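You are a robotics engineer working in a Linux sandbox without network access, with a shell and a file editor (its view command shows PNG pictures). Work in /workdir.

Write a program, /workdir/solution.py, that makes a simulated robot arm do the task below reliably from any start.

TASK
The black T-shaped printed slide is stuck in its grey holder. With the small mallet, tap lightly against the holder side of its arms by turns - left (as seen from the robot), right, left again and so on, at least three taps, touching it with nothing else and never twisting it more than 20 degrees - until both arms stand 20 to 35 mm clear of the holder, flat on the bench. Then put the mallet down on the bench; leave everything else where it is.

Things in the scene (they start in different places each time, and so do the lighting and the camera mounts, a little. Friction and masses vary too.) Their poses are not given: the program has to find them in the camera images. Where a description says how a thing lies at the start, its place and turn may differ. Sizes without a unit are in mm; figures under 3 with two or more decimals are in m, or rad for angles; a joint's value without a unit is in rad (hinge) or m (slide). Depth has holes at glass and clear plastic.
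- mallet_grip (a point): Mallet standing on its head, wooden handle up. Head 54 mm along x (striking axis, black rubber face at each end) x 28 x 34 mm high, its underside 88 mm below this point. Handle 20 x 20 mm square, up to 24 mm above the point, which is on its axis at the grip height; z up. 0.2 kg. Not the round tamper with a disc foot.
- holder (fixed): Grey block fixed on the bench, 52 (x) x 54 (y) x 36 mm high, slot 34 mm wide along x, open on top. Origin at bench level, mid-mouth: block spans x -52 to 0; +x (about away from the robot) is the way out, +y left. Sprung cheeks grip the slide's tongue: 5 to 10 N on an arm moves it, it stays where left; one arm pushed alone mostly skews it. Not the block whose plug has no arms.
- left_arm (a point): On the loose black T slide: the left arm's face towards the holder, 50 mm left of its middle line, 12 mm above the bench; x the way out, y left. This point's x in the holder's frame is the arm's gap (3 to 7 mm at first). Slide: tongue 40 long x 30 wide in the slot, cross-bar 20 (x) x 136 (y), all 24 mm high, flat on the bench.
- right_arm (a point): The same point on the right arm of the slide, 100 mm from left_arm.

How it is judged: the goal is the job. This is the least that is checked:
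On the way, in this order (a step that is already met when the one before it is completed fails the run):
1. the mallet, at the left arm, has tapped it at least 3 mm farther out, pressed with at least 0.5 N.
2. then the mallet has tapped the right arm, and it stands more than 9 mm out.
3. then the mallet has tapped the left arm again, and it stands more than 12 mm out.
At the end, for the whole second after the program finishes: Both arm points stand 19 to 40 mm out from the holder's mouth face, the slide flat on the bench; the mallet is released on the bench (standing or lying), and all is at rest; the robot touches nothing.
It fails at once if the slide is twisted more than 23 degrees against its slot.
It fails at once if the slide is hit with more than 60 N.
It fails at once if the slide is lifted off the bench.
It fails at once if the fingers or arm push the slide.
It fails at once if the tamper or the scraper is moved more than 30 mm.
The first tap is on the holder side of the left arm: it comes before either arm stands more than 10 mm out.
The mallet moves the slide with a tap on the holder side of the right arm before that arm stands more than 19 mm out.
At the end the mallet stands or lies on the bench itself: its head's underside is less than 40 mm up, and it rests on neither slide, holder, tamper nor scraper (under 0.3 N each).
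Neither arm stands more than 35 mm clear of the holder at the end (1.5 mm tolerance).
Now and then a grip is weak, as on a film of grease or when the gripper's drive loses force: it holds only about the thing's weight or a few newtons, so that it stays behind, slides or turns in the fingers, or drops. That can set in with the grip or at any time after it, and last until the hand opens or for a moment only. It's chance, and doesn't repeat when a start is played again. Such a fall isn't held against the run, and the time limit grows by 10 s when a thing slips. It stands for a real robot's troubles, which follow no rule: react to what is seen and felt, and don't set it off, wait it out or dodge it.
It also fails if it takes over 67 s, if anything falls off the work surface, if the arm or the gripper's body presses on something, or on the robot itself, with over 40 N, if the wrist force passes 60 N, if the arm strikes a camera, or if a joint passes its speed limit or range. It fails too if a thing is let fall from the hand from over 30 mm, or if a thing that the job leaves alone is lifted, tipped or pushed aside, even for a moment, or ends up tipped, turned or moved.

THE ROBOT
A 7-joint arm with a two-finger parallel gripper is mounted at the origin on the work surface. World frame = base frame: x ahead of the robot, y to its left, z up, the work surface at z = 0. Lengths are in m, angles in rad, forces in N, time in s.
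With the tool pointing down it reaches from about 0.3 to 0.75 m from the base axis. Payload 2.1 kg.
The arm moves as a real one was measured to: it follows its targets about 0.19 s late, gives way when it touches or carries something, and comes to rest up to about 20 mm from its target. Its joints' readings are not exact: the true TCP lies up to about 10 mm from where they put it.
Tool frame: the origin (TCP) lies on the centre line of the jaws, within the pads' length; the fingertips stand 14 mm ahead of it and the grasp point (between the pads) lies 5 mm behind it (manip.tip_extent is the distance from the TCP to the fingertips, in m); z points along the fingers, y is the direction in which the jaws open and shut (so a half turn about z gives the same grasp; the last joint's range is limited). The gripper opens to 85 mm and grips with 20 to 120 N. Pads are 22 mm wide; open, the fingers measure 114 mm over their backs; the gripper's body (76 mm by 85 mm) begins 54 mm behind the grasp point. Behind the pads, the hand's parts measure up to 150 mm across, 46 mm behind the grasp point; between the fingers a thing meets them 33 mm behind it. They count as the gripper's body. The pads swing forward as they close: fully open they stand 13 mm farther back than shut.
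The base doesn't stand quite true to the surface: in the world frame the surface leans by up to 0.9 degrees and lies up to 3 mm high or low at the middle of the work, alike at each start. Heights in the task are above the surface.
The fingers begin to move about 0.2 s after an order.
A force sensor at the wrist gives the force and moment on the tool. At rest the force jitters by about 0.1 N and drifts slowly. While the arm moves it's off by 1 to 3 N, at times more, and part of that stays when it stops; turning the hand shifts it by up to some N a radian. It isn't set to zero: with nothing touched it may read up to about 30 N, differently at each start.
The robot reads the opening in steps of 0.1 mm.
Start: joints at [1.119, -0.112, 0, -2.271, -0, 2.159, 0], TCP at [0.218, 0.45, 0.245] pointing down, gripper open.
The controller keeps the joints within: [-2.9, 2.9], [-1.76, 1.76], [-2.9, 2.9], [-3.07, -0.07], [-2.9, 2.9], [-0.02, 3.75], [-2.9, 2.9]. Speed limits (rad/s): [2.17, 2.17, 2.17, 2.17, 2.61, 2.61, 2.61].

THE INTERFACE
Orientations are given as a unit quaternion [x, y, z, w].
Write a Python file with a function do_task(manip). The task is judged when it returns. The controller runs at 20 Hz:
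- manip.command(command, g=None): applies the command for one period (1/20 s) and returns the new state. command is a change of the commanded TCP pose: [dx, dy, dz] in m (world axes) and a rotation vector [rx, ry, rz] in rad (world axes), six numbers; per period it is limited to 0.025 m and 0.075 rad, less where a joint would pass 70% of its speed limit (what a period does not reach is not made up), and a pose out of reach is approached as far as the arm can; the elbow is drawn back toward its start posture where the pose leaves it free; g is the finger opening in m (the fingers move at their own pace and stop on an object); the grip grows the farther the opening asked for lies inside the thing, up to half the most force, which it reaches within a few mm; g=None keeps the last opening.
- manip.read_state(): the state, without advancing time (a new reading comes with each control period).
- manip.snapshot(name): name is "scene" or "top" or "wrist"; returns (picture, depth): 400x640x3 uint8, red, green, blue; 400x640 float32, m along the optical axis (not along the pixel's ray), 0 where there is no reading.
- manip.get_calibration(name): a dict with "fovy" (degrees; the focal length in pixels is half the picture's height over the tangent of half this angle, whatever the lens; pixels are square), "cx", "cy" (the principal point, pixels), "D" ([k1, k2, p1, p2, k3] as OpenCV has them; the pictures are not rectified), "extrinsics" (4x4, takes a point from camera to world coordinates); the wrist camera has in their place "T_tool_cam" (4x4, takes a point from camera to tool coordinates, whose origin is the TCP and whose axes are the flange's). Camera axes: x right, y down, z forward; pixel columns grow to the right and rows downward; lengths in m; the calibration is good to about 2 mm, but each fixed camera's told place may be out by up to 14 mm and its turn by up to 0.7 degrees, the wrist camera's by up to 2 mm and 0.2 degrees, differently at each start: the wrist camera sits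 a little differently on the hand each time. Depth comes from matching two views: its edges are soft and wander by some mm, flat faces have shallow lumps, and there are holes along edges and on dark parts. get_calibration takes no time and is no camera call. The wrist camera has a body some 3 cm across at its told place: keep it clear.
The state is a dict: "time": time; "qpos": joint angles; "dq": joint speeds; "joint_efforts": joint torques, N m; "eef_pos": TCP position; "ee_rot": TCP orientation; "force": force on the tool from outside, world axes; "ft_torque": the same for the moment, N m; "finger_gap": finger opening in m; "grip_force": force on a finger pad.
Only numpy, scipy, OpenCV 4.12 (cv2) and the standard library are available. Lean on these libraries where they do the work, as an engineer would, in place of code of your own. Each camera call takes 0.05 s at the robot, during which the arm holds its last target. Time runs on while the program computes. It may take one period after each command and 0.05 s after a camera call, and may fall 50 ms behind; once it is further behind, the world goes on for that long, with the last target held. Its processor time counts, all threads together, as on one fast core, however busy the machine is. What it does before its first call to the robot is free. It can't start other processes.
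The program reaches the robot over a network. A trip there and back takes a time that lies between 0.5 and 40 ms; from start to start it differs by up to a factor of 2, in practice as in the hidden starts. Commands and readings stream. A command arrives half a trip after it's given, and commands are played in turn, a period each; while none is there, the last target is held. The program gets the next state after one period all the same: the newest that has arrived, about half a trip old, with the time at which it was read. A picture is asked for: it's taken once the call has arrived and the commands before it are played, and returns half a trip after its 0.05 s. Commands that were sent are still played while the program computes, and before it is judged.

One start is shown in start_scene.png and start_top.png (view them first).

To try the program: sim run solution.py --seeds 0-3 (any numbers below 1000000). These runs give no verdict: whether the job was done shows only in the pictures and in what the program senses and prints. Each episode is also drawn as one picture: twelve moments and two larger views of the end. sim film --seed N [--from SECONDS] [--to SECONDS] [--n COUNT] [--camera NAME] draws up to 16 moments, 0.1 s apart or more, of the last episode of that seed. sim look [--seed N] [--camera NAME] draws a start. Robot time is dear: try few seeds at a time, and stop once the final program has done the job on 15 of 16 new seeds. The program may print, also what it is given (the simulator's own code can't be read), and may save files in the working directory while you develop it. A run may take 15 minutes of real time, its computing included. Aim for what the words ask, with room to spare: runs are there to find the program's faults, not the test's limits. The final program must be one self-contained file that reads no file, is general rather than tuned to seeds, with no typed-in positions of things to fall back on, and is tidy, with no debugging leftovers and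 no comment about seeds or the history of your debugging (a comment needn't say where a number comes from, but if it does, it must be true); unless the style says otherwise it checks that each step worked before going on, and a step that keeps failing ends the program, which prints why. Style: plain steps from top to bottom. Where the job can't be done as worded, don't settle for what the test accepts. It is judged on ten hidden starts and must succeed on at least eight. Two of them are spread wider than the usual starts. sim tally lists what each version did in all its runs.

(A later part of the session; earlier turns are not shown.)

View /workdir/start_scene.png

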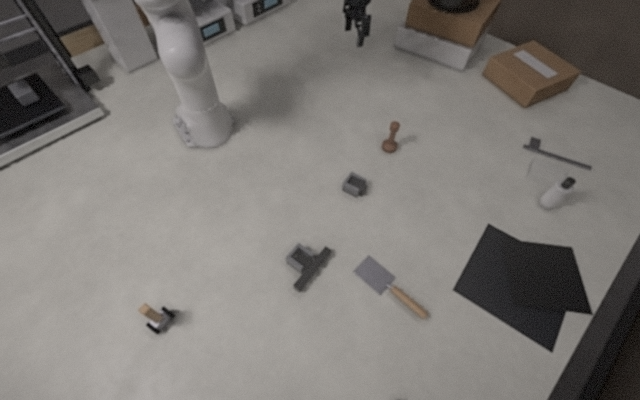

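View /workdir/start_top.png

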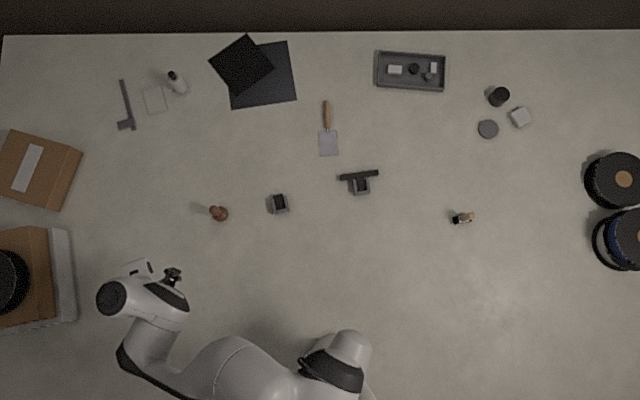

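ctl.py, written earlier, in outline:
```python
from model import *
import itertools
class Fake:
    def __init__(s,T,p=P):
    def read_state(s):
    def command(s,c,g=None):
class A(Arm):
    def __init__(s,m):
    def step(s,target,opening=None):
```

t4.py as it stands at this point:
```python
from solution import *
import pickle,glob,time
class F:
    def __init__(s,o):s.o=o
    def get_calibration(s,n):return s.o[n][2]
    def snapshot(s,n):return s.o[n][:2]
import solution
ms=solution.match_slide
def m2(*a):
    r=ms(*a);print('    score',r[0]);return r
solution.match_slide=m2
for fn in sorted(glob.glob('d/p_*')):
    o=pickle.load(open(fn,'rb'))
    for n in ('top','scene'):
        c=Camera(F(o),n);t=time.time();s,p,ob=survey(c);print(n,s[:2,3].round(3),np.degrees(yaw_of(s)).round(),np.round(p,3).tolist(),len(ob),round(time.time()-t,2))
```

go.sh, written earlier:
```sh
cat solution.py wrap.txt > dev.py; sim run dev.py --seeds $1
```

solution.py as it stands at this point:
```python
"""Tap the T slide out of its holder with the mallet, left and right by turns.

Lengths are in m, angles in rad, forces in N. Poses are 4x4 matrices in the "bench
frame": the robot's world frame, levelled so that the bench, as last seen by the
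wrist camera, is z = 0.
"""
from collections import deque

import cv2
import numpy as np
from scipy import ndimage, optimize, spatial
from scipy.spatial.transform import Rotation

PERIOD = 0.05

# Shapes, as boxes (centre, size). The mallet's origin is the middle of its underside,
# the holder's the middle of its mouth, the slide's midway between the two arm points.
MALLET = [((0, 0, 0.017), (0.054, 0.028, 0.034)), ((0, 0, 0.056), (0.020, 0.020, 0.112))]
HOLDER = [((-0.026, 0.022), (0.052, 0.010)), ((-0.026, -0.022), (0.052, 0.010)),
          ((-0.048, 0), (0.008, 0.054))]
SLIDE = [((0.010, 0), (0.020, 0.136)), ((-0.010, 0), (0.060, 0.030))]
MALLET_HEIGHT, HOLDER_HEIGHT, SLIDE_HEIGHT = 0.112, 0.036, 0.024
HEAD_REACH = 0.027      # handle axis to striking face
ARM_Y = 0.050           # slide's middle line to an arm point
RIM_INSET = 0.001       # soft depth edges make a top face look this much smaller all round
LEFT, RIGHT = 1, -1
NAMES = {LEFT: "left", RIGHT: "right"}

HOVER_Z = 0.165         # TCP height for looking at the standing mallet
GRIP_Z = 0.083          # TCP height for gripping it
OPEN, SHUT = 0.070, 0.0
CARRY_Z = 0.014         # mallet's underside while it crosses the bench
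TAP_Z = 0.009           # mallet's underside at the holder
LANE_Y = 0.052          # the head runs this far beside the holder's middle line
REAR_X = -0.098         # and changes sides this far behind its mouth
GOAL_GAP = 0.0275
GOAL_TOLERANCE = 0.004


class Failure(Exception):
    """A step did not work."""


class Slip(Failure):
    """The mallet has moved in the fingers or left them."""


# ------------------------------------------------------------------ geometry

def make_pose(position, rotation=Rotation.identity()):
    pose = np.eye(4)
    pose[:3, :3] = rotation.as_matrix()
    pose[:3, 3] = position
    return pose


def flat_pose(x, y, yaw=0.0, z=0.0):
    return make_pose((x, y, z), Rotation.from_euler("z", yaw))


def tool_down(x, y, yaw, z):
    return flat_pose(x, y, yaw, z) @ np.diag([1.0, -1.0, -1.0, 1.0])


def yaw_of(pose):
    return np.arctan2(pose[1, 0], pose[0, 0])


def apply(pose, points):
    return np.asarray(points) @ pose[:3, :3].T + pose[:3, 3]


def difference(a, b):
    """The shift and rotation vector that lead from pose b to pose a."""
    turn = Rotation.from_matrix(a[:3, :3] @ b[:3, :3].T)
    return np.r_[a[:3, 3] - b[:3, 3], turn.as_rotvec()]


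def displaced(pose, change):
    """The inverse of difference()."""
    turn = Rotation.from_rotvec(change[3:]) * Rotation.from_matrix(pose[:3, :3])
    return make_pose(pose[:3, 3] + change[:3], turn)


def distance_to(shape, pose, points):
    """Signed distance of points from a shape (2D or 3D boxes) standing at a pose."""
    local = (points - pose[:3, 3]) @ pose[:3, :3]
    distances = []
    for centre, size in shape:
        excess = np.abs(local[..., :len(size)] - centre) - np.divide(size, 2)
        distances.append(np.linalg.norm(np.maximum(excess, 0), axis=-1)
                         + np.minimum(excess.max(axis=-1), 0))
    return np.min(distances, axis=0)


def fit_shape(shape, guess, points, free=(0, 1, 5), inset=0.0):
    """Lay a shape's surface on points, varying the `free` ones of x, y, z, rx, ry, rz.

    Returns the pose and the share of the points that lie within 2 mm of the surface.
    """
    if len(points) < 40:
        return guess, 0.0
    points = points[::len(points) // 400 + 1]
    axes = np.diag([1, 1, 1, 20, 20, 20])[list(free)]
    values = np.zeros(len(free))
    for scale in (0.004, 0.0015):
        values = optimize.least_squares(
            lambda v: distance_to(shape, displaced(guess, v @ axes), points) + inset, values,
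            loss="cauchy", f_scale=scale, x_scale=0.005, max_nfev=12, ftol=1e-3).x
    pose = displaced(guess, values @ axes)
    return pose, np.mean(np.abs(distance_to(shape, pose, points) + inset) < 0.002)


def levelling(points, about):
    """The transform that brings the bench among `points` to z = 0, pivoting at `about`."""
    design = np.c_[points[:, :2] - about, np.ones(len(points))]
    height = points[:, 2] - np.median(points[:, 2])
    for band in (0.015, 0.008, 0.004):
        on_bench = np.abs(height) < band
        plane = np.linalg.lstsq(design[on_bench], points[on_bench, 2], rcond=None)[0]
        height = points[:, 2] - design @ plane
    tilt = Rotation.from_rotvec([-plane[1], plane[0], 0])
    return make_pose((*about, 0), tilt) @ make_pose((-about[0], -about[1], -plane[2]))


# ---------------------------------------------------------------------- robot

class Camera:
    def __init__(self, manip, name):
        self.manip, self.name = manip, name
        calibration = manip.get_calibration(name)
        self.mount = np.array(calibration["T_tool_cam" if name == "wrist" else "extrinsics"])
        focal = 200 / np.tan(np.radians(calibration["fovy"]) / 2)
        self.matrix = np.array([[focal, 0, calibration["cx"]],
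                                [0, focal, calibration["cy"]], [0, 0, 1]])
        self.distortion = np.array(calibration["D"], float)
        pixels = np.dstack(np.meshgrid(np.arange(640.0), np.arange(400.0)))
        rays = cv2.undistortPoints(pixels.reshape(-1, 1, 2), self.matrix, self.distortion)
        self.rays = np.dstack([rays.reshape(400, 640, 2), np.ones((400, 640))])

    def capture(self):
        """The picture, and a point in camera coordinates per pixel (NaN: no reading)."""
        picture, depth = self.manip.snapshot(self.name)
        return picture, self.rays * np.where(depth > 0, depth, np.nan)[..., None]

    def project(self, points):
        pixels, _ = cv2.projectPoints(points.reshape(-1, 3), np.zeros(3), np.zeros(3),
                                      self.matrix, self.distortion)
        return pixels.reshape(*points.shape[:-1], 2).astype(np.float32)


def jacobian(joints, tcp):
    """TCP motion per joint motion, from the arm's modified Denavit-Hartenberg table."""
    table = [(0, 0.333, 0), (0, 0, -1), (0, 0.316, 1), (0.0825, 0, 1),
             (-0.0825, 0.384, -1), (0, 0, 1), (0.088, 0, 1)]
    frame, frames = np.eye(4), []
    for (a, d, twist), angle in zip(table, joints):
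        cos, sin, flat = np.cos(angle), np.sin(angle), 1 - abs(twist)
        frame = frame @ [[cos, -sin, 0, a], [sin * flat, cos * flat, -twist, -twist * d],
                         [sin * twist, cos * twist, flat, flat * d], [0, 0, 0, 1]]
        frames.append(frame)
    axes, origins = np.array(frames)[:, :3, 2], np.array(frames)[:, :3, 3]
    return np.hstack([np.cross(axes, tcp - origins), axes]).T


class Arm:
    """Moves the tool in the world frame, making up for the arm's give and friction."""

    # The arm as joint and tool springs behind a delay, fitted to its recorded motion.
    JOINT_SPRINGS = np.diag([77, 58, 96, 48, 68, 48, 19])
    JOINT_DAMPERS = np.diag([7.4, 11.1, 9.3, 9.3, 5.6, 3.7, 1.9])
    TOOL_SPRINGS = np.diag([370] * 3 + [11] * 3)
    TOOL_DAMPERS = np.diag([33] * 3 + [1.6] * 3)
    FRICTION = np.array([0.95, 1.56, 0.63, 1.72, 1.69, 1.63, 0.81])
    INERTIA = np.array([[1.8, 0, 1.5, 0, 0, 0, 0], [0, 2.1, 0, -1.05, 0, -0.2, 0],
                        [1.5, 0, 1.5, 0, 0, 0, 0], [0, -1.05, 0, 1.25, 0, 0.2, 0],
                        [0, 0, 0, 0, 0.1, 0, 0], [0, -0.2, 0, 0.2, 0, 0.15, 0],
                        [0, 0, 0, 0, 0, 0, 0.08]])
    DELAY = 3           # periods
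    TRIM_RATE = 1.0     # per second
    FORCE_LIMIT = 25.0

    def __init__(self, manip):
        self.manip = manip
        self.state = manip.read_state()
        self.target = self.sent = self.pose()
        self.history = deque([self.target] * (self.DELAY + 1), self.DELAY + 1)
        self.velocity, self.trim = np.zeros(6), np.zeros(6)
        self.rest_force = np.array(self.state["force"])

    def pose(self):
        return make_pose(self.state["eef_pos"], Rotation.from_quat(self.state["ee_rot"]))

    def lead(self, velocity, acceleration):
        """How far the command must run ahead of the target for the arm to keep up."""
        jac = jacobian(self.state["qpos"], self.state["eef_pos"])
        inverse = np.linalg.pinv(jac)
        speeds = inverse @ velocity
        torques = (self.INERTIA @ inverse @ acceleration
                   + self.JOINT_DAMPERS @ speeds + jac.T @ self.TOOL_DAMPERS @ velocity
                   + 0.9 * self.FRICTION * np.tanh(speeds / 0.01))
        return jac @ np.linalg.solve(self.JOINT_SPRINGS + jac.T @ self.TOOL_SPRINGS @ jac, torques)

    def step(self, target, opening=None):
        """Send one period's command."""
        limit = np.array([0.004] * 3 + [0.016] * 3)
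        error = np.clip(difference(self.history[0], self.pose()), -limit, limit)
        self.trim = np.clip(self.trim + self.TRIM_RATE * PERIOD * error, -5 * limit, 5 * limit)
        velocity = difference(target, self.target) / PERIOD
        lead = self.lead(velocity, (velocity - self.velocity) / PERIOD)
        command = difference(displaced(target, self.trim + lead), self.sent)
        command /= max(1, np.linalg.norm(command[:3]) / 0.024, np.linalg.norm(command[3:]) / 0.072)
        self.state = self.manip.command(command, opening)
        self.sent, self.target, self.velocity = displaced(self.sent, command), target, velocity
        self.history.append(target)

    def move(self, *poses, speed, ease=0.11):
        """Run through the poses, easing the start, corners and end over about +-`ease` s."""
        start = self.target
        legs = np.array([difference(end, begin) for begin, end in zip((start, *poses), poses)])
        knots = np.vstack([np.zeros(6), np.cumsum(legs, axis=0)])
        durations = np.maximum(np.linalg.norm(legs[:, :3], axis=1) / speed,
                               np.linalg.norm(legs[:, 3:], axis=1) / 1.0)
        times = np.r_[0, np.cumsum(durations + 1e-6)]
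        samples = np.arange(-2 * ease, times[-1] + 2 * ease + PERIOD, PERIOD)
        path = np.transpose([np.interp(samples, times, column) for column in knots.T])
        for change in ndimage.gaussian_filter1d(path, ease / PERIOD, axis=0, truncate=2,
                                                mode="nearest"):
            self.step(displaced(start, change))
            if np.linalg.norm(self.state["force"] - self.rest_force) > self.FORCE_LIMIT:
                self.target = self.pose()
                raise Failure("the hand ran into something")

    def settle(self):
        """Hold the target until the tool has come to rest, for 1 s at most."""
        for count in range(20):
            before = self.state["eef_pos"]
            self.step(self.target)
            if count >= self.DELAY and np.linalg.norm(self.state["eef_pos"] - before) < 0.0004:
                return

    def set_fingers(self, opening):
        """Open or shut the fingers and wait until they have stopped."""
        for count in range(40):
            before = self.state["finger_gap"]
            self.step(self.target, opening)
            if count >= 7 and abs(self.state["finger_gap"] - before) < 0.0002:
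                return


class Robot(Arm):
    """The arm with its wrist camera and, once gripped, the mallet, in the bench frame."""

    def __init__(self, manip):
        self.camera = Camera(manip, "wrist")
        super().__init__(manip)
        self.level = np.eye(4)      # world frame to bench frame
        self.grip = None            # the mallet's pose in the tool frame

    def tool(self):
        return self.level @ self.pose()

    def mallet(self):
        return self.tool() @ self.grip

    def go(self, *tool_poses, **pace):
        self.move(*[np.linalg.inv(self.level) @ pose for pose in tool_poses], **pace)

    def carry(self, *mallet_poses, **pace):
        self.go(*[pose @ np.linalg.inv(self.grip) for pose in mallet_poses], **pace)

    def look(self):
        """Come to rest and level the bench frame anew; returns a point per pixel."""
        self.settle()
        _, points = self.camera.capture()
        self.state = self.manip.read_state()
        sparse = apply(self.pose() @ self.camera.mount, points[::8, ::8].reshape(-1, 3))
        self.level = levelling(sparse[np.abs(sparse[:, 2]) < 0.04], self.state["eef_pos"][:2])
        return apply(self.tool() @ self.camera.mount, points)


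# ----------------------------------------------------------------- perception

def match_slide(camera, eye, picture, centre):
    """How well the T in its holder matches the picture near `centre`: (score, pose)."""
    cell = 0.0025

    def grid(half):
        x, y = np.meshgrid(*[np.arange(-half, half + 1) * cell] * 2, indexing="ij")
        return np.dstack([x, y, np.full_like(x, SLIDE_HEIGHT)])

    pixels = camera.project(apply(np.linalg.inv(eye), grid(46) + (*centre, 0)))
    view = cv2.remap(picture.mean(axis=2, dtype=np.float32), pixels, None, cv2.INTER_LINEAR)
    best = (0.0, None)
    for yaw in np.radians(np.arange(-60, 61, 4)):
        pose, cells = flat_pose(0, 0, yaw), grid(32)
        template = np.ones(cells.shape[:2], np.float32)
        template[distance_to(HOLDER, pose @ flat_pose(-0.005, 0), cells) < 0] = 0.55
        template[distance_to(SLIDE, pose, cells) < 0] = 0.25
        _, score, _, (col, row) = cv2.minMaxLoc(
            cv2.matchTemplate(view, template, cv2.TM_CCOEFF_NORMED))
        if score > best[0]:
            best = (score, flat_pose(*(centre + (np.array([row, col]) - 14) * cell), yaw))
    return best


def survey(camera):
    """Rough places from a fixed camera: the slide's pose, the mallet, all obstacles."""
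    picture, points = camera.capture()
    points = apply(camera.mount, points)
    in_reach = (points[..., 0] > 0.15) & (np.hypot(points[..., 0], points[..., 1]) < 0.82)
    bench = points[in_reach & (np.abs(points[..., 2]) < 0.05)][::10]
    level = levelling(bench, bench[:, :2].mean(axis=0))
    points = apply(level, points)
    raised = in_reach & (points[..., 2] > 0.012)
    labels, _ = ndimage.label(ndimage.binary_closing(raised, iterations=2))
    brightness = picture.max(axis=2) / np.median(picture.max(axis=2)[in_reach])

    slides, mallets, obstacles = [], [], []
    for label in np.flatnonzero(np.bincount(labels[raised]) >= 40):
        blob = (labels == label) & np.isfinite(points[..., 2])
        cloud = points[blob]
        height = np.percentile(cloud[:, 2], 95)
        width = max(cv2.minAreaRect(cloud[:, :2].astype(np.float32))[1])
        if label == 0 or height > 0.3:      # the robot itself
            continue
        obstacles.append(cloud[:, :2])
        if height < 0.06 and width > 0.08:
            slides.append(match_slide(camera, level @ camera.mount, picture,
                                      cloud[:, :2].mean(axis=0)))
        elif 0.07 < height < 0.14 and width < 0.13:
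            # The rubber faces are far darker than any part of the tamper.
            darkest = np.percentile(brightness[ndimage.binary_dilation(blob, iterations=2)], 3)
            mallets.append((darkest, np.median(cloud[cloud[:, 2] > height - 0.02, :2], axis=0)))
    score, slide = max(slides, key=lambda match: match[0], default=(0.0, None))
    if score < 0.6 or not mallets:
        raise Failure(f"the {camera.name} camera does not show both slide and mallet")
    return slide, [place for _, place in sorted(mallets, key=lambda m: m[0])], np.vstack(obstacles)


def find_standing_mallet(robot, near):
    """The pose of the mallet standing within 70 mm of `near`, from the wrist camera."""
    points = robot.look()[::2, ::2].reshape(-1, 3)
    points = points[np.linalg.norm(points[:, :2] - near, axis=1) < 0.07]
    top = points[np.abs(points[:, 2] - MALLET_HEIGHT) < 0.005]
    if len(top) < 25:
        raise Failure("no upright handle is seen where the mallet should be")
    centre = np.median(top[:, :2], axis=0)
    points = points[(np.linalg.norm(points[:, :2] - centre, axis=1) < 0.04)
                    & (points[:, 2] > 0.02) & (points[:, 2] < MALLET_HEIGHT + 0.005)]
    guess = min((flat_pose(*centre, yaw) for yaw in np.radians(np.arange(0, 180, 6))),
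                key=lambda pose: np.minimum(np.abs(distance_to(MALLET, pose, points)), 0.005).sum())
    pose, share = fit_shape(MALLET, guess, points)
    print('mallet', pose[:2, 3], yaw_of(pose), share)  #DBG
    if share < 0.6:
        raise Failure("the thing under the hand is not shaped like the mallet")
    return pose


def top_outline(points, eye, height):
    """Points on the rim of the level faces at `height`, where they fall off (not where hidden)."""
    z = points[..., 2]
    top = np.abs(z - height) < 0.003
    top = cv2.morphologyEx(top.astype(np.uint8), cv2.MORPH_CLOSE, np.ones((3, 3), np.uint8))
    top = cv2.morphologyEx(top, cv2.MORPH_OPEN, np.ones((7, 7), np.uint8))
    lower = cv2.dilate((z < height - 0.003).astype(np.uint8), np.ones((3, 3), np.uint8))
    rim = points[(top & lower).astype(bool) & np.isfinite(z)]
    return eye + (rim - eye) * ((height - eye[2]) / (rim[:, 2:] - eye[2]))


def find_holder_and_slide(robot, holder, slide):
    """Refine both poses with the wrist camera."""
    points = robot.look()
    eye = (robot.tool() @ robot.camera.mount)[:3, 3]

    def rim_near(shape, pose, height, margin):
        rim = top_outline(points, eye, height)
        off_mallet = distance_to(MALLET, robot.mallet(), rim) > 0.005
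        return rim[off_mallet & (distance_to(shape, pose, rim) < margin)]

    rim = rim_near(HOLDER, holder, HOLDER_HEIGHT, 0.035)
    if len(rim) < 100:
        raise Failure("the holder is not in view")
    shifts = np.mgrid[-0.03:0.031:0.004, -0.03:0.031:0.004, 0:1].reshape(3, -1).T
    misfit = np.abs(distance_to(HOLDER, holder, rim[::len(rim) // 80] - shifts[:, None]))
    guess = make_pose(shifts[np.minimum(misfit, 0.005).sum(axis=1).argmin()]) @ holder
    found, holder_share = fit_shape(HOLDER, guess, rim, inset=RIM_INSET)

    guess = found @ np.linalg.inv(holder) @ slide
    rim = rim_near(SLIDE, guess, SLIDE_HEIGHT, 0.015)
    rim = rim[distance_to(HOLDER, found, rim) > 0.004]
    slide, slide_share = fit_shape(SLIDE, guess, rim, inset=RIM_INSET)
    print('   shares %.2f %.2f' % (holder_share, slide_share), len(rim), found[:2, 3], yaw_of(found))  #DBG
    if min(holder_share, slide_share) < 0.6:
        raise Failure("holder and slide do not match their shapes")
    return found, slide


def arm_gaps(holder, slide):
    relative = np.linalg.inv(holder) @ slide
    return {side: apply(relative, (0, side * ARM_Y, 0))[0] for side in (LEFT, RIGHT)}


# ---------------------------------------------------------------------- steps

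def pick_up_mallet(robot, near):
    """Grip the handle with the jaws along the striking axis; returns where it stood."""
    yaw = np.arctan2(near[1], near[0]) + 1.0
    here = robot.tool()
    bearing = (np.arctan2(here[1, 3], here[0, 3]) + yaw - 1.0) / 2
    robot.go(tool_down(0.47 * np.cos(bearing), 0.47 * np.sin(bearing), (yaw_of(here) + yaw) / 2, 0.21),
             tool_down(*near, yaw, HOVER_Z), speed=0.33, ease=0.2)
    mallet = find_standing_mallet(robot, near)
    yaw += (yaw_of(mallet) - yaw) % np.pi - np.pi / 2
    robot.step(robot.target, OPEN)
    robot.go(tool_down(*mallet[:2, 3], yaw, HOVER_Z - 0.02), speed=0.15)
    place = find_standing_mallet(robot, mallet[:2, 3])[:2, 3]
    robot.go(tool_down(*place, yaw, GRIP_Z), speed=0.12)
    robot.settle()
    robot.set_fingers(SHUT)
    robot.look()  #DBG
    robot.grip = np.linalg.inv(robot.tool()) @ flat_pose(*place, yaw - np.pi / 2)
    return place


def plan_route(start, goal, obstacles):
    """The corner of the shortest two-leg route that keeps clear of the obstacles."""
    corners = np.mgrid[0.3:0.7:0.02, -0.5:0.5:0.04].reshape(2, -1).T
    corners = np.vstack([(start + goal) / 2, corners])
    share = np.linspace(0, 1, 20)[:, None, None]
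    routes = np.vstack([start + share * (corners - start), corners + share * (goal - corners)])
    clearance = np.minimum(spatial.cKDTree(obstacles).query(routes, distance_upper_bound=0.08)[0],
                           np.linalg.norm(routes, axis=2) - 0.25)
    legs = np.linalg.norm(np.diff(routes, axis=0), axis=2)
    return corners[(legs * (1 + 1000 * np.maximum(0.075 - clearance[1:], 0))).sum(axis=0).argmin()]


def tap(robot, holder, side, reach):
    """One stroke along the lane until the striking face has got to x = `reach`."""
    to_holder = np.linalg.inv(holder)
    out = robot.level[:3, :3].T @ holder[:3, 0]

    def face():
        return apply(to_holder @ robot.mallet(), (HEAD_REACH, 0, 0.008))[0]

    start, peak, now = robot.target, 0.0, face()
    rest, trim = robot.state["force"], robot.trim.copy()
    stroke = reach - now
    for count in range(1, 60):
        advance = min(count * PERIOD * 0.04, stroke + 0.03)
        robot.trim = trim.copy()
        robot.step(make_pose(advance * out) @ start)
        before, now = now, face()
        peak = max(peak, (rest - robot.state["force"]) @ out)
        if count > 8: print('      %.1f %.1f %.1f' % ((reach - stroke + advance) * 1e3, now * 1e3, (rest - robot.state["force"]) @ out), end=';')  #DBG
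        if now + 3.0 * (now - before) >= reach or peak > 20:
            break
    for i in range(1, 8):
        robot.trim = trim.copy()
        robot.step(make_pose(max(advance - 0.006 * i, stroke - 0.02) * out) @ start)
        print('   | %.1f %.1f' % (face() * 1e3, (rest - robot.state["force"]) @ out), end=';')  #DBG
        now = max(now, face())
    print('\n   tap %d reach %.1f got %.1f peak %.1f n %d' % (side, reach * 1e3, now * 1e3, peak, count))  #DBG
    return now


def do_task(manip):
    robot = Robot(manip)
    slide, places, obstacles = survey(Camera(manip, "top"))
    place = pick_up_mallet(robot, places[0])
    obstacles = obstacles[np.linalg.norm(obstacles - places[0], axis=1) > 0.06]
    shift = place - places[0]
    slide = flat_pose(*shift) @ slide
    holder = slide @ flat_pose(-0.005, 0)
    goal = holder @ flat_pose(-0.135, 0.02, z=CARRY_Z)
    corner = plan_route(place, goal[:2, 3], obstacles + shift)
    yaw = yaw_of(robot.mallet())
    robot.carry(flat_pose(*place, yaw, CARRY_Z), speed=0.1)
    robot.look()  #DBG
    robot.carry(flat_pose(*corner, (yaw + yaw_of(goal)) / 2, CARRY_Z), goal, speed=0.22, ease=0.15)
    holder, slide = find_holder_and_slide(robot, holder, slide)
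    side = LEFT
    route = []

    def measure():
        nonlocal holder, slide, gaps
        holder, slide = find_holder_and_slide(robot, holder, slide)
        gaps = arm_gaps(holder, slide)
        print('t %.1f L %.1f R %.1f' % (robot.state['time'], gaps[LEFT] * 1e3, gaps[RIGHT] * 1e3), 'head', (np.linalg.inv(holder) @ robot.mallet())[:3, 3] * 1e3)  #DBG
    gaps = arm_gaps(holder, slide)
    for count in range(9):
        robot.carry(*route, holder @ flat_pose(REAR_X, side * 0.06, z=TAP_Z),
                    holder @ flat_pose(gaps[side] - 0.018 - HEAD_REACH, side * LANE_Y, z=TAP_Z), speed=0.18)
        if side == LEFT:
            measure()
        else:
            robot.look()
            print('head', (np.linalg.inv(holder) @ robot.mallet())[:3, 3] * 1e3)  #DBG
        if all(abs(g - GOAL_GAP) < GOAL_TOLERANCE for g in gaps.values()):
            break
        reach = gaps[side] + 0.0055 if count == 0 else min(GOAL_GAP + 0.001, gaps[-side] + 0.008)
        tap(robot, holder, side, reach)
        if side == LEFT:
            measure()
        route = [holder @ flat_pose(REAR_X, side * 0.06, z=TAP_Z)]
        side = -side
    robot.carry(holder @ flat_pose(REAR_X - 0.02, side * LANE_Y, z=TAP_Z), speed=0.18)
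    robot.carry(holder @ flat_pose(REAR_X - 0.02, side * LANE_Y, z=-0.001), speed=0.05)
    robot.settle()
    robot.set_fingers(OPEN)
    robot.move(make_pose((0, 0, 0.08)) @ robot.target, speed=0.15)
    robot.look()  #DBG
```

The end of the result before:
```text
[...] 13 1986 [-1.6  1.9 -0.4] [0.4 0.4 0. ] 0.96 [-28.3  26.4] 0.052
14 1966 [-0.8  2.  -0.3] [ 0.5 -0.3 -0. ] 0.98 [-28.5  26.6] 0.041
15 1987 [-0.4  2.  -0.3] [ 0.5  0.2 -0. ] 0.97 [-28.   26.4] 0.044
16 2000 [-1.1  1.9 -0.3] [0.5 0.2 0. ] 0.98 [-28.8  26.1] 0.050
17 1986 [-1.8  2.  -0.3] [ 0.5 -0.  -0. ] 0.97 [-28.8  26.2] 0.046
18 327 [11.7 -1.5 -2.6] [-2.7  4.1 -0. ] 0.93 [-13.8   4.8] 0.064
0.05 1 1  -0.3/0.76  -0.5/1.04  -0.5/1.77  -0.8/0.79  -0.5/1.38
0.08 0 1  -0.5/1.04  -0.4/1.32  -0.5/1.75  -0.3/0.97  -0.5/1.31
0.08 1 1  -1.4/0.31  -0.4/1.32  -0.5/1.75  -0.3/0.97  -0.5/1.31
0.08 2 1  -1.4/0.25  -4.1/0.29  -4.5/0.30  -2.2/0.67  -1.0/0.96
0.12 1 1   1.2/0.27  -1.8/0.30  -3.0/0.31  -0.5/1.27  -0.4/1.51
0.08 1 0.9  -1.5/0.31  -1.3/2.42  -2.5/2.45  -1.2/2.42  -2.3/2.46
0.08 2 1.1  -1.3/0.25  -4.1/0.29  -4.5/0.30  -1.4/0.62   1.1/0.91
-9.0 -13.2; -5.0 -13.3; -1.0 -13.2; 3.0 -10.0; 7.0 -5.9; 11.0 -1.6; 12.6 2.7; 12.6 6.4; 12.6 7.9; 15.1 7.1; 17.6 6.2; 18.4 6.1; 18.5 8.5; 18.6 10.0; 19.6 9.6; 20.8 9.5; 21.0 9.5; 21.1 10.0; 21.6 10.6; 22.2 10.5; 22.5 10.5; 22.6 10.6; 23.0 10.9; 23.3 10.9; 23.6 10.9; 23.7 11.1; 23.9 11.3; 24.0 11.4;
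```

```bash
cd /workdir; cat > tapsim2.py <<'E'
from ctl import *
from multiprocessing import Pool
import copy
H=flat_pose(.58,.09,-.35);W=lambda x,y,z=.092:H@tool_down(x,y,np.pi/2,z)
f0=Fake(W(-.1,.06));a0=Arm(f0);a0.move(W(-.04,.052),speed=.18);a0.settle()
def sim_tap(Fs,dist,v1,v2,pred,gain,wait,ks=2000,verbose=False):
    a=copy.deepcopy(a0);f=a.manip
    out=H[:3,0];face=lambda T:(apply(T,(0,0,.075))-H[:3,3])@out+.027
    st=dict(x=.003,F=0,t=0,mx=0)
    m=f.m;run=m.run
    def run2(qd,n=10):
        for k in range(5):
            Fs_,E=kin(m.q);x=face(E);pen=x-st['x'];F=max(pen,0)*ks
            if F>Fs:st['x']=x-Fs/ks;F=Fs
            st['t']+=.01*(F>0);st['mx']=max(st['mx'],x)
            p=P.copy();p[15:22]+=J_at(Fs_,apply(E,(0,0,.075)))[:3].T@(-F*out);m.p=p;run(qd,2)
    m.run=run2
    reach=.003+dist;start=a.target;now=face(a.pose());x0=now;adv=[0]*4;trim=a.trim.copy();n=0
    for c in range(50):
        give=max(x0+adv[-1-a.DELAY]-now,0)
        past=x0+adv[-1]>=reach-1e-6;n+=past
        adv.append(max(adv[-1],min(adv[-1]+(v2 if past else v1)*.05,reach-x0+gain*give)))
        a.trim=trim.copy();a.step(make_pose(adv[-1]*out)@start)
        before,now=now,face(a.pose())
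        if verbose:print('%.1f %.1f'%((x0+adv[-1])*1e3,now*1e3),end='; ')
        if now>=reach or (now+pred*(now-before)>=reach and n>=wait):break
    a.trim=trim.copy()
    for i in range(1,8):a.step(make_pose(max(adv[-1]-.008*i,0)*out)@start)
    return (st['mx']-reach)*1e3,st['t']
C=((1.5,.010),(1.5,.004),(3.5,.008),(6,.009),(10,.009),(6,.016),(10,.016))
def ev(p):
    r=np.array([sim_tap(F,d,*p) for F,d in C]);return p,r
if __name__=='__main__':
  G=list(itertools.product((.04,.07),(.04,.06,.08),(2,3,4),(1.5,3),(2,3,4,5)))
  R=Pool(4).map(ev,G)
  R.sort(key=lambda t:np.ptp(t[1][:,0])+4*t[1][:,1].mean())
  for p,r in R[:16]:print(p,' '.join('%5.1f/%.2f'%tuple(x) for x in r))
E
time OMP_NUM_THREADS=1 python3 tapsim2.py
```

```text
(0.04, 0.04, 3, 1.5, 4)   0.7/0.49   0.6/0.43   2.7/0.52   1.8/0.64   2.1/0.85   1.1/0.79   1.3/1.00
(0.04, 0.04, 3, 1.5, 5)   0.9/0.55   0.6/0.43   2.7/0.52   1.8/0.64   2.1/0.85   1.1/0.79   1.3/1.00
(0.04, 0.04, 3, 3, 2)   1.5/0.41  -0.4/0.23   1.5/0.47   1.8/0.64   2.1/0.85   1.1/0.79   1.3/1.00
(0.04, 0.04, 3, 3, 3)   3.5/0.46   0.7/0.32   1.5/0.47   1.8/0.64   2.1/0.85   1.1/0.79   1.3/1.00
(0.04, 0.04, 4, 3, 2)   1.5/0.41  -0.4/0.23   1.5/0.47   1.8/0.64   2.1/0.85  -1.0/0.74  -0.8/0.95
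(0.07, 0.04, 3, 3, 4)   3.2/0.46   0.0/0.15   1.1/0.47   3.1/0.69   3.4/0.90   1.6/0.64   2.0/0.85
(0.07, 0.04, 3, 3, 5)   3.2/0.46   0.0/0.15   1.1/0.47   3.1/0.69   3.4/0.90   1.6/0.64   2.0/0.85
(0.04, 0.04, 2, 3, 4)   5.5/0.51   6.3/0.46   3.6/0.52   3.9/0.69   4.1/0.90   3.2/0.84   3.3/1.05
(0.04, 0.04, 2, 3, 5)   5.5/0.51   6.3/0.46   3.6/0.52   3.9/0.69   4.1/0.90   3.2/0.84   3.3/1.05
(0.07, 0.04, 3, 1.5, 4)   0.2/0.49  -0.3/0.36  -0.1/0.46   2.9/0.69   3.2/0.90   1.1/0.64   1.5/0.85
(0.07, 0.04, 3, 1.5, 5)   0.2/0.49  -0.3/0.36  -0.1/0.46   2.9/0.69   3.2/0.90   1.1/0.64   1.5/0.85
(0.04, 0.06, 2, 3, 4)   7.3/0.48   7.1/0.43   6.4/0.48   3.7/0.54   4.7/0.71   4.9/0.74   6.0/0.91
(0.04, 0.04, 2, 3, 3)   3.5/0.46   0.7/0.32   3.6/0.52   3.9/0.69   4.1/0.90   3.2/0.84   3.3/1.05
(0.04, 0.04, 4, 1.5, 4)   0.7/0.49   0.6/0.43   2.7/0.52   1.8/0.64   2.1/0.85  -1.0/0.74  -0.8/0.95
(0.04, 0.04, 2, 1.5, 4)   0.7/0.49   0.6/0.43   2.7/0.52   3.9/0.69   4.1/0.90   3.2/0.84   3.3/1.05
(0.04, 0.04, 4, 1.5, 5)   0.9/0.55   0.6/0.43   2.7/0.52   1.8/0.64   2.1/0.85  -1.0/0.74  -0.8/0.95

real	0m48.606s
user	3m2.937s
sys	0m0.261s
```

```bash
cd /workdir; python3 - <<'E'
s=open('solution.py').read()
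s=s.replace('''    def settle(self):
''','''    def brake(self):
        """Slow down from whatever motion was under way."""
        velocity = self.velocity
        for share in (0.75, 0.5, 0.25, 0.0):
            self.step(displaced(self.target, share * PERIOD * velocity))

    def settle(self):
''')
a=s.index('class Robot(Arm)');b=s.index('# ----------------------------------------------------------------- perception')
s=s[:a]+'''class Robot(Arm):
    """The arm with its wrist camera and, once gripped, the mallet, in the bench frame.

    While it holds the mallet, every period and every look checks the grip and may raise Slip.
    """

    def __init__(self, manip):
        self.camera = Camera(manip, "wrist")
        super().__init__(manip)
        self.level = np.eye(4)      # world frame to bench frame
        self.grip = None            # the mallet's pose in the tool frame
        self.depth = None           # the latest wrist depth picture
        self.head_depth = None      # that picture just after gripping, NaN off the head

    def tool(self):
        return self.level @ self.pose()

    def mallet(self):
        return self.tool() @ self.grip

    def step(self, target, opening=None):
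        super().step(target, opening)
        gap, force = self.state["finger_gap"], self.state["grip_force"]
        if self.grip is not None and (abs(gap - HANDLE_WIDTH) > 0.003 or force < 20):
            raise Slip(f"the fingers are {gap * 1000:.0f} mm apart and press with {force:.0f} N")

    def go(self, *tool_poses, **pace):
        self.move(*[np.linalg.inv(self.level) @ pose for pose in tool_poses], **pace)

    def carry(self, *mallet_poses, **pace):
        self.go(*[pose @ np.linalg.inv(self.grip) for pose in mallet_poses], **pace)

    def look(self):
        """Come to rest and level the bench frame anew; returns a point per pixel."""
        self.settle()
        _, points = self.camera.capture()
        self.state, self.depth = self.manip.read_state(), points[..., 2]
        sparse = apply(self.pose() @ self.camera.mount, points[::8, ::8].reshape(-1, 3))
        self.level = levelling(sparse[np.abs(sparse[:, 2]) < 0.04], self.state["eef_pos"][:2])
        if self.grip is not None:
            change = np.nanpercentile(np.abs(self.depth - self.head_depth), 65)
            DBG.append(round(change * 1e3, 1))  #DBG
            if not change < 0.003:
                raise Slip("the head has moved in the wrist camera's view")
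        return apply(self.tool() @ self.camera.mount, points)


'''+s[b:]
s=s.replace('''        width = max(cv2.minAreaRect(cloud[:, :2].astype(np.float32))[1])
''','''        upper = cloud[cloud[:, 2] > height - 0.025, :2]
        width = max(cv2.minAreaRect(upper.astype(np.float32))[1])
''').replace("elif 0.07 < height < 0.14 and width < 0.13:","elif 0.07 < height < 0.14 and width < 0.09:").replace("np.median(cloud[cloud[:, 2] > height - 0.02, :2], axis=0)","np.median(upper, axis=0)")
a=s.index('def find_standing_mallet');b=s.index('def top_outline')
s=s[:a]+'''def find_standing_mallet(robot, near):
    """The pose of the mallet standing within 80 mm of `near`, from the wrist camera."""
    points = robot.look()[::2, ::2].reshape(-1, 3)
    points = points[np.linalg.norm(points[:, :2] - near, axis=1) < 0.11]
    top = points[(np.abs(points[:, 2] - MALLET_HEIGHT) < 0.005)
                 & (np.linalg.norm(points[:, :2] - near, axis=1) < 0.08)]
    if len(top) < 25:
        raise Failure("no upright handle is seen where the mallet should be")
    centre = np.median(top[:, :2], axis=0)
    points = points[(np.linalg.norm(points[:, :2] - centre, axis=1) < 0.03)
                    & (points[:, 2] > 0.026) & (points[:, 2] < MALLET_HEIGHT + 0.005)]
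    guess = min((flat_pose(*centre, yaw) for yaw in np.radians(np.arange(0, 180, 6))),
                key=lambda pose: np.minimum(np.abs(distance_to(MALLET, pose, points)), 0.005).sum())
    pose, share = fit_shape(MALLET, guess, points)
    print('mallet', pose[:2, 3], round(yaw_of(pose), 2), round(share, 2))  #DBG
    if share < 0.75:
        raise Failure("the thing under the hand is not shaped like the mallet")
    return pose


def measure_grip(robot, guess):
    """Note how the freshly gripped mallet sits in the hand and looks to the camera."""
    points = robot.look()
    near = np.linalg.norm(points[..., :2] - guess[:2, 3], axis=2) < 0.04
    near[near] = distance_to(MALLET, guess, points[near]) < 0.005
    below_fingers = (points[..., 2] > 0.01) & (points[..., 2] < 0.06)
    pose, share = fit_shape(MALLET, guess, points[near & below_fingers])
    print('grip', (pose - guess)[:2, 3] * 1e3, round(np.degrees(yaw_of(pose) - yaw_of(guess)), 1), round(share, 2))  #DBG
    if share < 0.75:
        raise Slip("the mallet does not sit upright between the fingers")
    head = ndimage.binary_erosion(near & (np.abs(points[..., 2] - 0.028) < 0.01), iterations=2)
    robot.head_depth = np.where(head, robot.depth, np.nan)
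    robot.grip = np.linalg.inv(robot.tool()) @ flat_pose(*pose[:2, 3], yaw_of(guess))


'''+s[b:]
a=s.index('def find_holder_and_slide')
s=s[:a]+'''def find_holder_and_slide(robot, holder, slide):
    """Refine both poses with the wrist camera."""
    points = robot.look()
    eye = (robot.tool() @ robot.camera.mount)[:3, 3]

    def rim_near(shape, pose, height, margin):
        rim = top_outline(points, eye, height)
        off_mallet = distance_to(MALLET, robot.mallet(), rim) > 0.005
        return rim[off_mallet & (distance_to(shape, pose, rim) < margin)]

    rim = rim_near(HOLDER, holder, HOLDER_HEIGHT, 0.04)
    if len(rim) < 100:
        raise Failure("the holder is not in view")
    shifts = np.mgrid[-0.036:0.037:0.004, -0.036:0.037:0.004, 0:1].reshape(3, -1).T
    misfit = np.abs(distance_to(HOLDER, holder, rim[::len(rim) // 60] - shifts[:, None]))
    guess = make_pose(shifts[np.minimum(misfit, 0.005).sum(axis=1).argmin()]) @ holder
    found, holder_share = fit_shape(HOLDER, guess, rim, inset=RIM_INSET)

    guess = found @ np.linalg.inv(holder) @ slide
    rim = rim_near(SLIDE, guess, SLIDE_HEIGHT, 0.025)
    rim = rim[distance_to(HOLDER, found, rim) > 0.004]
    if len(rim) < 100:
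        raise Failure("the slide is not in view")
    trials = [guess @ flat_pose(x, 0, yaw) for x in np.arange(-0.003, 0.019, 0.003)
              for yaw in np.arange(-0.24, 0.25, 0.06)]
    guess = min(trials, key=lambda pose: np.minimum(
        np.abs(distance_to(SLIDE, pose, rim[::8])), 0.005).sum())
    slide, slide_share = fit_shape(SLIDE, guess, rim, inset=RIM_INSET)
    if min(holder_share, slide_share) < 0.9: print('   shares %.2f %.2f' % (holder_share, slide_share), len(rim))  #DBG
    if min(holder_share, slide_share) < 0.65:
        raise Failure("holder and slide do not match their shapes")
    return found, slide


class Job:
    """What is known of the scene, and how far the tapping has got."""

    def __init__(self, slide, obstacles):
        self.slide, self.holder = slide, slide @ flat_pose(-0.005, 0)
        self.obstacles = obstacles
        self.side = LEFT            # whose turn it is
        self.taps = 0
        self.gap_before = None      # that arm's gap before a stroke not yet seen to have worked

    def gap(self, side):
        return apply(np.linalg.inv(self.holder) @ self.slide, (0, side * ARM_Y, 0))[0]

    def done(self):
        return self.taps >= 3 and all(abs(self.gap(side) - GOAL_GAP) < GOAL_TOLERANCE
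                                      for side in (LEFT, RIGHT))

    def spot(self, x, y, z=TAP_Z):
        """A pose for the mallet, given in the holder's frame."""
        return self.holder @ flat_pose(x, y, z=z)

    def measure(self, robot):
        """Look at the slide; the turn passes to the other arm once a tap has moved it."""
        try:
            self.holder, self.slide = find_holder_and_slide(robot, self.holder, self.slide)
        except Slip:
            raise
        except Failure as failure:
            print(f"Looking again: {failure}.")
            self.holder, self.slide = find_holder_and_slide(robot, self.holder, self.slide)
        print('   t %.1f L %.1f R %.1f' % (robot.state['time'], self.gap(LEFT) * 1e3, self.gap(RIGHT) * 1e3), 'head', ((np.linalg.inv(self.holder) @ robot.mallet())[:3, 3] * 1e3).round(1))  #DBG
        needed = 0.001 if self.taps else 0.0032
        if self.gap_before is not None and self.gap(self.side) - self.gap_before > needed:
            self.taps += 1
            print(f"Tap {self.taps}, {NAMES[self.side]}: the arms stand "
                  f"{self.gap(LEFT) * 1000:.1f} and {self.gap(RIGHT) * 1000:.1f} mm out.")
            self.side, self.gap_before = -self.side, None


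# ---------------------------------------------------------------------- steps

def locate_things(robot):
    """Find the slide roughly, and the mallet exactly with the hand hovering over it."""
    for name in ("top", "scene"):
        try:
            slide, places, obstacles = survey(Camera(robot.manip, name))
        except Failure as failure:
            print(f"Looking elsewhere: {failure}.")
            continue
        for place in places:
            here = robot.tool()
            bearing = np.arctan2(place[1], place[0])
            yaw = bearing + 1.0     # leaves the last joint a quarter turn either way
            midway = flat_pose(0, 0, (np.arctan2(here[1, 3], here[0, 3]) + bearing) / 2)
            robot.go(tool_down(*apply(midway, (0.47, 0, 0))[:2], (yaw_of(here) + yaw) / 2, 0.21),
                     tool_down(*place, yaw, HOVER_Z), speed=0.35, ease=0.2)
            try:
                mallet = find_standing_mallet(robot, place)
            except Failure as failure:
                print(f"Looking elsewhere: {failure}.")
                continue
            # The close look also tells how far off the fixed camera is.
            shift = mallet[:2, 3] - place
            obstacles = obstacles[np.linalg.norm(obstacles - place, axis=1) > 0.07]
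            return Job(flat_pose(*shift) @ slide, obstacles + shift), mallet
    raise Failure("the slide and the mallet were not both found")


def pick_up(robot, mallet):
    """Grip the handle with the jaws along the striking axis, so that taps load the pads' faces."""
    turn = (yaw_of(mallet) - yaw_of(robot.tool())) % np.pi - np.pi / 2
    yaw = yaw_of(robot.tool()) + turn
    robot.step(robot.target, OPEN)
    robot.go(tool_down(*mallet[:2, 3], yaw, HOVER_Z - 0.02), speed=0.15)
    place = find_standing_mallet(robot, mallet[:2, 3])[:2, 3]
    robot.go(tool_down(*place, yaw, GRIP_Z), speed=0.12)
    robot.settle()
    robot.set_fingers(SHUT)
    measure_grip(robot, flat_pose(*robot.tool()[:2, 3], yaw_of(robot.tool()) - np.pi / 2))
    robot.carry(flat_pose(*place, yaw_of(robot.mallet()), CARRY_Z), speed=0.1)
    robot.look()


def plan_route(start, goal, obstacles):
    """The corner of a short route of two similar legs that keeps clear of the obstacles."""
    corners = np.mgrid[0.3:0.7:0.02, -0.5:0.5:0.03].reshape(2, -1).T
    corners = np.vstack([(start + goal) / 2, corners])
    share = np.linspace(0, 1, 15)[:, None, None]
    routes = np.vstack([start + share * (corners - start), corners + share * (goal - corners)])
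    clearance = np.minimum(spatial.cKDTree(obstacles).query(routes, distance_upper_bound=0.08)[0],
                           np.linalg.norm(routes, axis=2) - 0.25)
    steps = np.linalg.norm(np.diff(routes, axis=0), axis=2)
    cost = (steps * (1 + 1000 * np.maximum(0.075 - clearance[1:], 0))).sum(axis=0)
    return corners[(cost + 3 * steps.max(axis=0)).argmin()]


def carry_to_holder(robot, job):
    """Take the mallet, just above the bench, to behind the holder and look at the slide."""
    goal = job.spot(-0.135, 0.02, CARRY_Z)
    x, y, _ = apply(np.linalg.inv(job.holder), robot.mallet()[:3, 3])
    if -0.2 < x < 0.02 and abs(y) < 0.1:        # picked up again at the holder
        robot.carry(job.spot(min(x, REAR_X), np.sign(y) * max(abs(y), REAR_Y), CARRY_Z)
                    if x > REAR_X else goal, goal, speed=0.18)
    else:
        corner = plan_route(robot.mallet()[:2, 3], goal[:2, 3], job.obstacles)
        joints = robot.state["qpos"]
        unwound_yaw = joints[0] + joints[2] - joints[6] - np.pi / 2
        robot.carry(flat_pose(*corner, (unwound_yaw + yaw_of(goal)) / 2, CARRY_Z),
                    speed=0.22, ease=0.13)
        robot.look()
        robot.carry(goal, speed=0.22, ease=0.13)
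    job.measure(robot)


def line_up(robot, job, side):
    """Bring the head, round the back of the holder, to just short of an arm."""
    x, y, _ = apply(np.linalg.inv(job.holder), robot.mallet()[:3, 3])
    route = []
    if x > REAR_X + 0.01:
        if y * side > 0:
            return
        route.append(job.spot(REAR_X, -side * REAR_Y))
    route.append(job.spot(REAR_X, side * REAR_Y))
    route.append(job.spot(job.gap(side) - RUN_UP - HEAD_REACH, side * LANE_Y))
    robot.carry(*route, speed=0.18)


def tap(robot, job, reach):
    """Strike forward until the rubber face is about to get to x = `reach`, and draw back."""
    to_holder = np.linalg.inv(job.holder)
    out = robot.level[:3, :3].T @ job.holder[:3, 0]

    def face():
        return apply(to_holder @ robot.mallet(), (HEAD_REACH, 0, 0.008))[0]

    def aim_at(x):
        robot.trim = trim       # giving way to the slide is no standing error
        robot.step(make_pose((x - first) * out) @ start)

    start, trim, rest_force = robot.target, robot.trim, robot.state["force"]
    first = now = face()
    aims = [first] * (robot.DELAY + 1)
    peak = 0  #DBG
    for _ in range(40):
        # The arm gives way by some 3 mm per N: aim past the mark by as much as that calls for.
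        give = max(aims[-1 - robot.DELAY] - now, 0)
        aims.append(np.clip(reach + 1.6 * give, aims[-1], aims[-1] + TAP_SPEED * PERIOD))
        aim_at(aims[-1])
        before, now = now, face()
        peak = max(peak, (rest_force - robot.state["force"]) @ out)  #DBG
        coast = 3.5 * (now - before) if aims[-1 - robot.DELAY] >= reach else 0.0005
        if now + coast >= reach or (rest_force - robot.state["force"]) @ out > TAP_FORCE_LIMIT:
            break
    back = min(first, reach - 0.022)
    for x in np.r_[np.arange(aims[-1] - 0.006, back, -0.006), back]:
        aim_at(x)
        now = max(now, face())  #DBG
    print('   tap %d from %.1f reach %.1f got %.1f aim %.1f peak %.1f n %d' % (job.side, job.gap(job.side) * 1e3, reach * 1e3, now * 1e3, aims[-1] * 1e3, peak, len(aims) - 4))  #DBG


def choose_reach(job):
    """How far out to tap the arm whose turn it is."""
    own, other = job.gap(job.side), job.gap(-job.side)
    if job.taps == 0:
        return own + 0.0075     # nearly half of this springs back
    # Lead the other arm by a little only, and allow for its tap drawing this one back.
    reach = min(other + 0.009, GOAL_GAP + 0.3 * (GOAL_GAP - other), MOST_REACH)
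    reach = max(reach, own + 0.003)
    if reach > MOST_REACH + 0.003:
        raise Failure(f"the {NAMES[job.side]} arm is too far out for another tap")
    return reach


def tap_slide_out(robot, job):
    """Tap by turns. The camera sits right of the hand, so only the left lane shows the slide."""
    misses = 0
    while not job.done():
        side, taps = job.side, job.taps
        if misses >= 3 or taps >= MOST_TAPS:
            raise Failure("the taps do not bring the slide out")
        if job.gap_before is None:
            job.gap_before = job.gap(side)
        line_up(robot, job, side)
        robot.look()
        tap(robot, job, choose_reach(job))
        line_up(robot, job, LEFT)
        job.measure(robot)
        misses = misses + 1 if job.taps == taps else 0


def let_go(robot):
    """Lower the mallet until the bench bears it, open the hand and rise clear."""
    robot.grip = None
    robot.brake()
    robot.settle()
    if robot.state["finger_gap"] > HANDLE_WIDTH / 2:
        rest_force = robot.state["force"][2]
        for _ in range(30):
            if robot.state["force"][2] - rest_force > 3 or robot.tool()[2, 3] < GRIP_Z - 0.002:
                break
            robot.step(make_pose((0, 0, -0.0013)) @ robot.target)
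        print('   lowered to %.1f, force %.1f' % (robot.tool()[2, 3] * 1e3, robot.state["force"][2] - rest_force))  #DBG
        robot.set_fingers(OPEN)
    here = robot.tool()
    robot.go(tool_down(*here[:2, 3], yaw_of(here), HOVER_Z), speed=0.18)
    robot.set_fingers(OPEN)


def put_down(robot, job):
    """Stand the mallet on the bench behind the holder."""
    robot.carry(job.spot(REAR_X - 0.02, REAR_Y), speed=0.18)
    robot.look()
    let_go(robot)
    find_standing_mallet(robot, robot.tool()[:2, 3])


def do_task(manip):
    robot = Robot(manip)
    try:
        job, mallet = locate_things(robot)
        for _ in range(MOST_GRIPS):
            try:
                pick_up(robot, mallet)
                carry_to_holder(robot, job)
                tap_slide_out(robot, job)
                put_down(robot, job)
                print("Done: the slide is out and the mallet stands on the bench.")
                return
            except Slip as slip:
                print(f"Taking a new grip at {robot.state['time']:.1f} s: {slip}.")
                let_go(robot)
                mallet = find_standing_mallet(robot, robot.tool()[:2, 3])
        raise Failure("the mallet keeps slipping")
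    except Failure as failure:
        print(f"Stopped: {failure}.")
        if robot.grip is not None:
            let_go(robot)
'''
s=s.replace("class Slip(Failure):","class Slip(Exception):").replace('''        except Slip:
            raise
''','')
s=s.replace("ARM_Y = 0.050","HANDLE_WIDTH = 0.020\nARM_Y = 0.050").replace("CARRY_Z = 0.014","CARRY_Z = 0.019").replace("TAP_Z = 0.009","TAP_Z = 0.010").replace("LANE_Y = 0.052","LANE_Y = 0.053")
s=s.replace('''REAR_X = -0.098         # and changes sides this far behind its mouth
GOAL_GAP = 0.0275
GOAL_TOLERANCE = 0.004
''','''REAR_X, REAR_Y = -0.098, 0.060      # the corners it takes round the back of the holder
RUN_UP = 0.018          # striking face to arm before a tap
TAP_SPEED = 0.045
TAP_FORCE_LIMIT = 20.0
GOAL_GAP, GOAL_TOLERANCE = 0.0275, 0.005
MOST_REACH = 0.0305
MOST_TAPS, MOST_GRIPS = 11, 4
DBG = []  #DBG
''')
open('solution.py','w').write(s)
s=open('wrap.txt').read()
s=s.replace("print(fn, 'end',","print(DBG and (np.median(DBG), max(DBG)), fn, 'end',")
open('wrap.txt','w').write(s)
E
python3 t4.py | grep -v score; sh go.sh 1-3
```

```text
top [0.639 0.178] -16.0 [[0.421, 0.463], [0.491, -0.361]] 1222 0.4
scene [0.627 0.182] -16.0 [[0.407, 0.466], [0.482, -0.352]] 2040 0.46
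top [ 0.566 -0.068] 4.0 [[0.521, -0.403], [0.488, 0.38]] 1313 0.3
scene [ 0.573 -0.057] 4.0 [[0.534, -0.389], [0.492, 0.385]] 1905 0.28
top [ 0.619 -0.118] 20.0 [[0.56, 0.384], [0.506, -0.355]] 1257 0.26
scene [ 0.641 -0.14 ] 20.0 [[0.578, 0.355], [0.53, -0.38]] 2375 0.3
top [0.591 0.094] -20.0 [[0.407, -0.442], [0.467, 0.354]] 1240 0.27
scene [0.59  0.081] -20.0 [[0.404, -0.447], [0.461, 0.343]] 2269 0.28
top [ 0.598 -0.207] -8.0 [[0.483, -0.423], [0.448, 0.358]] 1278 0.28
scene [ 0.61  -0.215] -8.0 [[0.499, -0.431], [0.446, 0.348]] 2505 0.35
top [0.584 0.092] -16.0 [[0.434, 0.368], [0.47, -0.371]] 1187 0.3
scene [0.587 0.082] -16.0 [[0.426, 0.357], [0.477, -0.377]] 2340 0.27
seed 1: ran (42.29 s, 0.6 s of it while the program computed)
  peaks (forces smoothed over 0.04 s; joint_speed as a share of its limit): {'wrist_N': 10.73, 'joint_speed': 0.51}
  printed:
    mallet [0.5848 0.354 ] 0.26 0.93
    mallet [0.5839 0.3546] 0.22 0.97
    grip [0.5025 0.604 ] 0.0 0.95
       t 11.9 L 2.6 R 2.3 head [-123.5   19.    20.8]
       tap 1 from 2.6 reach 10.1 got 11.2 aim 25.2 peak 4.6 n 18
       t 14.9 L 6.4 R 5.9 head [-40.3  53.5   7. ]
    Tap 1, left: the arms stand 6.4 and 5.9 mm out.
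       tap -1 from 5.9 reach 15.4 got 17.0 aim 31.0 peak 4.2 n 19
       t 20.7 L 14.2 R 15.5 head [-36.9  52.8   8.1]
    Tap 2, right: the arms stand 14.2 and 15.5 mm out.
       tap 1 from 14.2 reach 24.5 got 26.1 aim 39.6 peak 3.7 n 22
       t 22.9 L 24.7 R 15.5 head [-34.8  53.4   7.4]
    Tap 3, left: the arms stand 24.7 and 15.5 mm out.
       tap -1 from 15.5 reach 28.3 got 25.9 aim 35.8 peak 3.2 n 17
       t 28.8 L 20.1 R 25.7 head [-18.9  52.8   7.2]
    Tap 4, right: the arms stand 20.1 and 25.7 mm out.
       tap 1 from 20.1 reach 28.0 got 26.3 aim 34.6 peak 1.3 n 12
       t 30.3 L 25.3 R 22.4 head [-20.5  52.5   7. ]
    Tap 5, left: the arms stand 25.3 and 22.4 mm out.
       tap -1 from 22.4 reach 28.2 got 26.7 aim 34.1 peak 1.8 n 15
       t 36.1 L 23.0 R 26.4 head [-18.2  52.9   6.5]
    Tap 6, right: the arms stand 23.0 and 26.4 mm out.
       lowered to 82.6, force 8.2
    mallet [ 0.4995 -0.1242] 0.28 0.96
    Done: the slide is out and the mallet stands on the bench.
    (np.float64(1.0), np.float64(1.0)) d/r_222252113.pkl end 40.925
seed 2: ran (35.67 s, 0.57 s of it while the program computed)
  peaks (forces smoothed over 0.04 s; joint_speed as a share of its limit): {'wrist_N': 7.24, 'joint_speed': 0.46}
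  printed:
    mallet [0.4214 0.4534] 1.74 0.96
    mallet [0.4206 0.4514] 1.78 0.95
    grip [-0.2945 -0.4473] 1.3 0.97
       t 12.1 L 5.8 R 4.5 head [-130.9   25.8   20.5]
       tap 1 from 5.8 reach 13.3 got 15.4 aim 30.0 peak 4.9 n 20
       t 15.5 L 9.9 R 11.2 head [-38.3  55.6   9.1]
    Tap 1, left: the arms stand 9.9 and 11.2 mm out.
       tap -1 from 11.2 reach 18.9 got 22.2 aim 35.9 peak 3.6 n 19
       t 21.5 L 12.8 R 18.6 head [-34.   51.7   7.7]
    Tap 2, right: the arms stand 12.8 and 18.6 mm out.
       tap 1 from 12.8 reach 27.6 got 31.4 aim 44.6 peak 4.2 n 23
       t 23.8 L 31.8 R 19.0 head [-28.6  55.    7.6]
    Tap 3, left: the arms stand 31.8 and 19.0 mm out.
       tap -1 from 19.0 reach 26.2 got 27.0 aim 33.7 peak 0.9 n 14
       t 29.6 L 28.1 R 25.9 head [-13.4  51.8   7.3]
    Tap 4, right: the arms stand 28.1 and 25.9 mm out.
       lowered to 84.4, force 24.5
    mallet [0.5358 0.2601] 2.87 0.92
    Done: the slide is out and the mallet stands on the bench.
    (np.float64(0.9), np.float64(1.0)) d/r_222237908.pkl end 34.2417
seed 3: ran (42.23 s, 0.53 s of it while the program computed)
  peaks (forces smoothed over 0.04 s; joint_speed as a share of its limit): {'wrist_N': 9.55, 'joint_speed': 0.37}
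  printed:
    mallet [ 0.5204 -0.402 ] 0.3 0.96
    mallet [ 0.5221 -0.4007] 0.34 0.96
    grip [-1.3293  2.4161] 3.2 0.96
       t 13.7 L 2.8 R 2.8 head [-144.9   11.7   17.4]
       tap 1 from 2.8 reach 10.3 got 12.5 aim 27.5 peak 4.6 n 18
       t 16.9 L 8.5 R 9.1 head [-39.4  51.5   7.4]
    Tap 1, left: the arms stand 8.5 and 9.1 mm out.
       tap -1 from 9.1 reach 17.5 got 18.7 aim 33.9 peak 3.8 n 17
       t 22.4 L 14.0 R 15.0 head [-31.1  53.1   6.9]
    Tap 2, right: the arms stand 14.0 and 15.0 mm out.
       tap 1 from 14.0 reach 24.0 got 26.1 aim 39.9 peak 3.3 n 20
       t 24.3 L 25.7 R 14.8 head [-30.8  52.1   6.7]
    Tap 3, left: the arms stand 25.7 and 14.8 mm out.
       tap -1 from 14.8 reach 28.0 got 26.9 aim 34.8 peak 1.8 n 14
       t 29.9 L 20.6 R 24.6 head [-6.4 52.7  6.4]
    Tap 4, right: the arms stand 20.6 and 24.6 mm out.
       tap 1 from 20.6 reach 28.4 got 27.6 aim 39.1 peak 2.2 n 9
       t 31.2 L 26.5 R 22.2 head [-18.   51.8   6.7]
    Tap 5, left: the arms stand 26.5 and 22.2 mm out.
       tap -1 from 22.2 reach 27.8 got 26.6 aim 32.1 peak 1.5 n 8
       t 36.3 L 28.4 R 23.5 head [ 1.2 53.3  6.1]
    Tap 6, right: the arms stand 28.4 and 23.5 mm out.
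       lowered to 82.1, force 5.2
    mallet [ 0.4623 -0.011 ] -3.05 0.95
    Done: the slide is out and the mallet stands on the bench.
    (np.float64(1.0), np.float64(1.0)) d/r_222253488.pkl end 40.85
seed 1 drawn, picture: /workdir/pics/film_13_1.png
seed 2 drawn, picture: /workdir/pics/film_13_2.png
seed 3 drawn, picture: /workdir/pics/film_13_3.png
3 run
```

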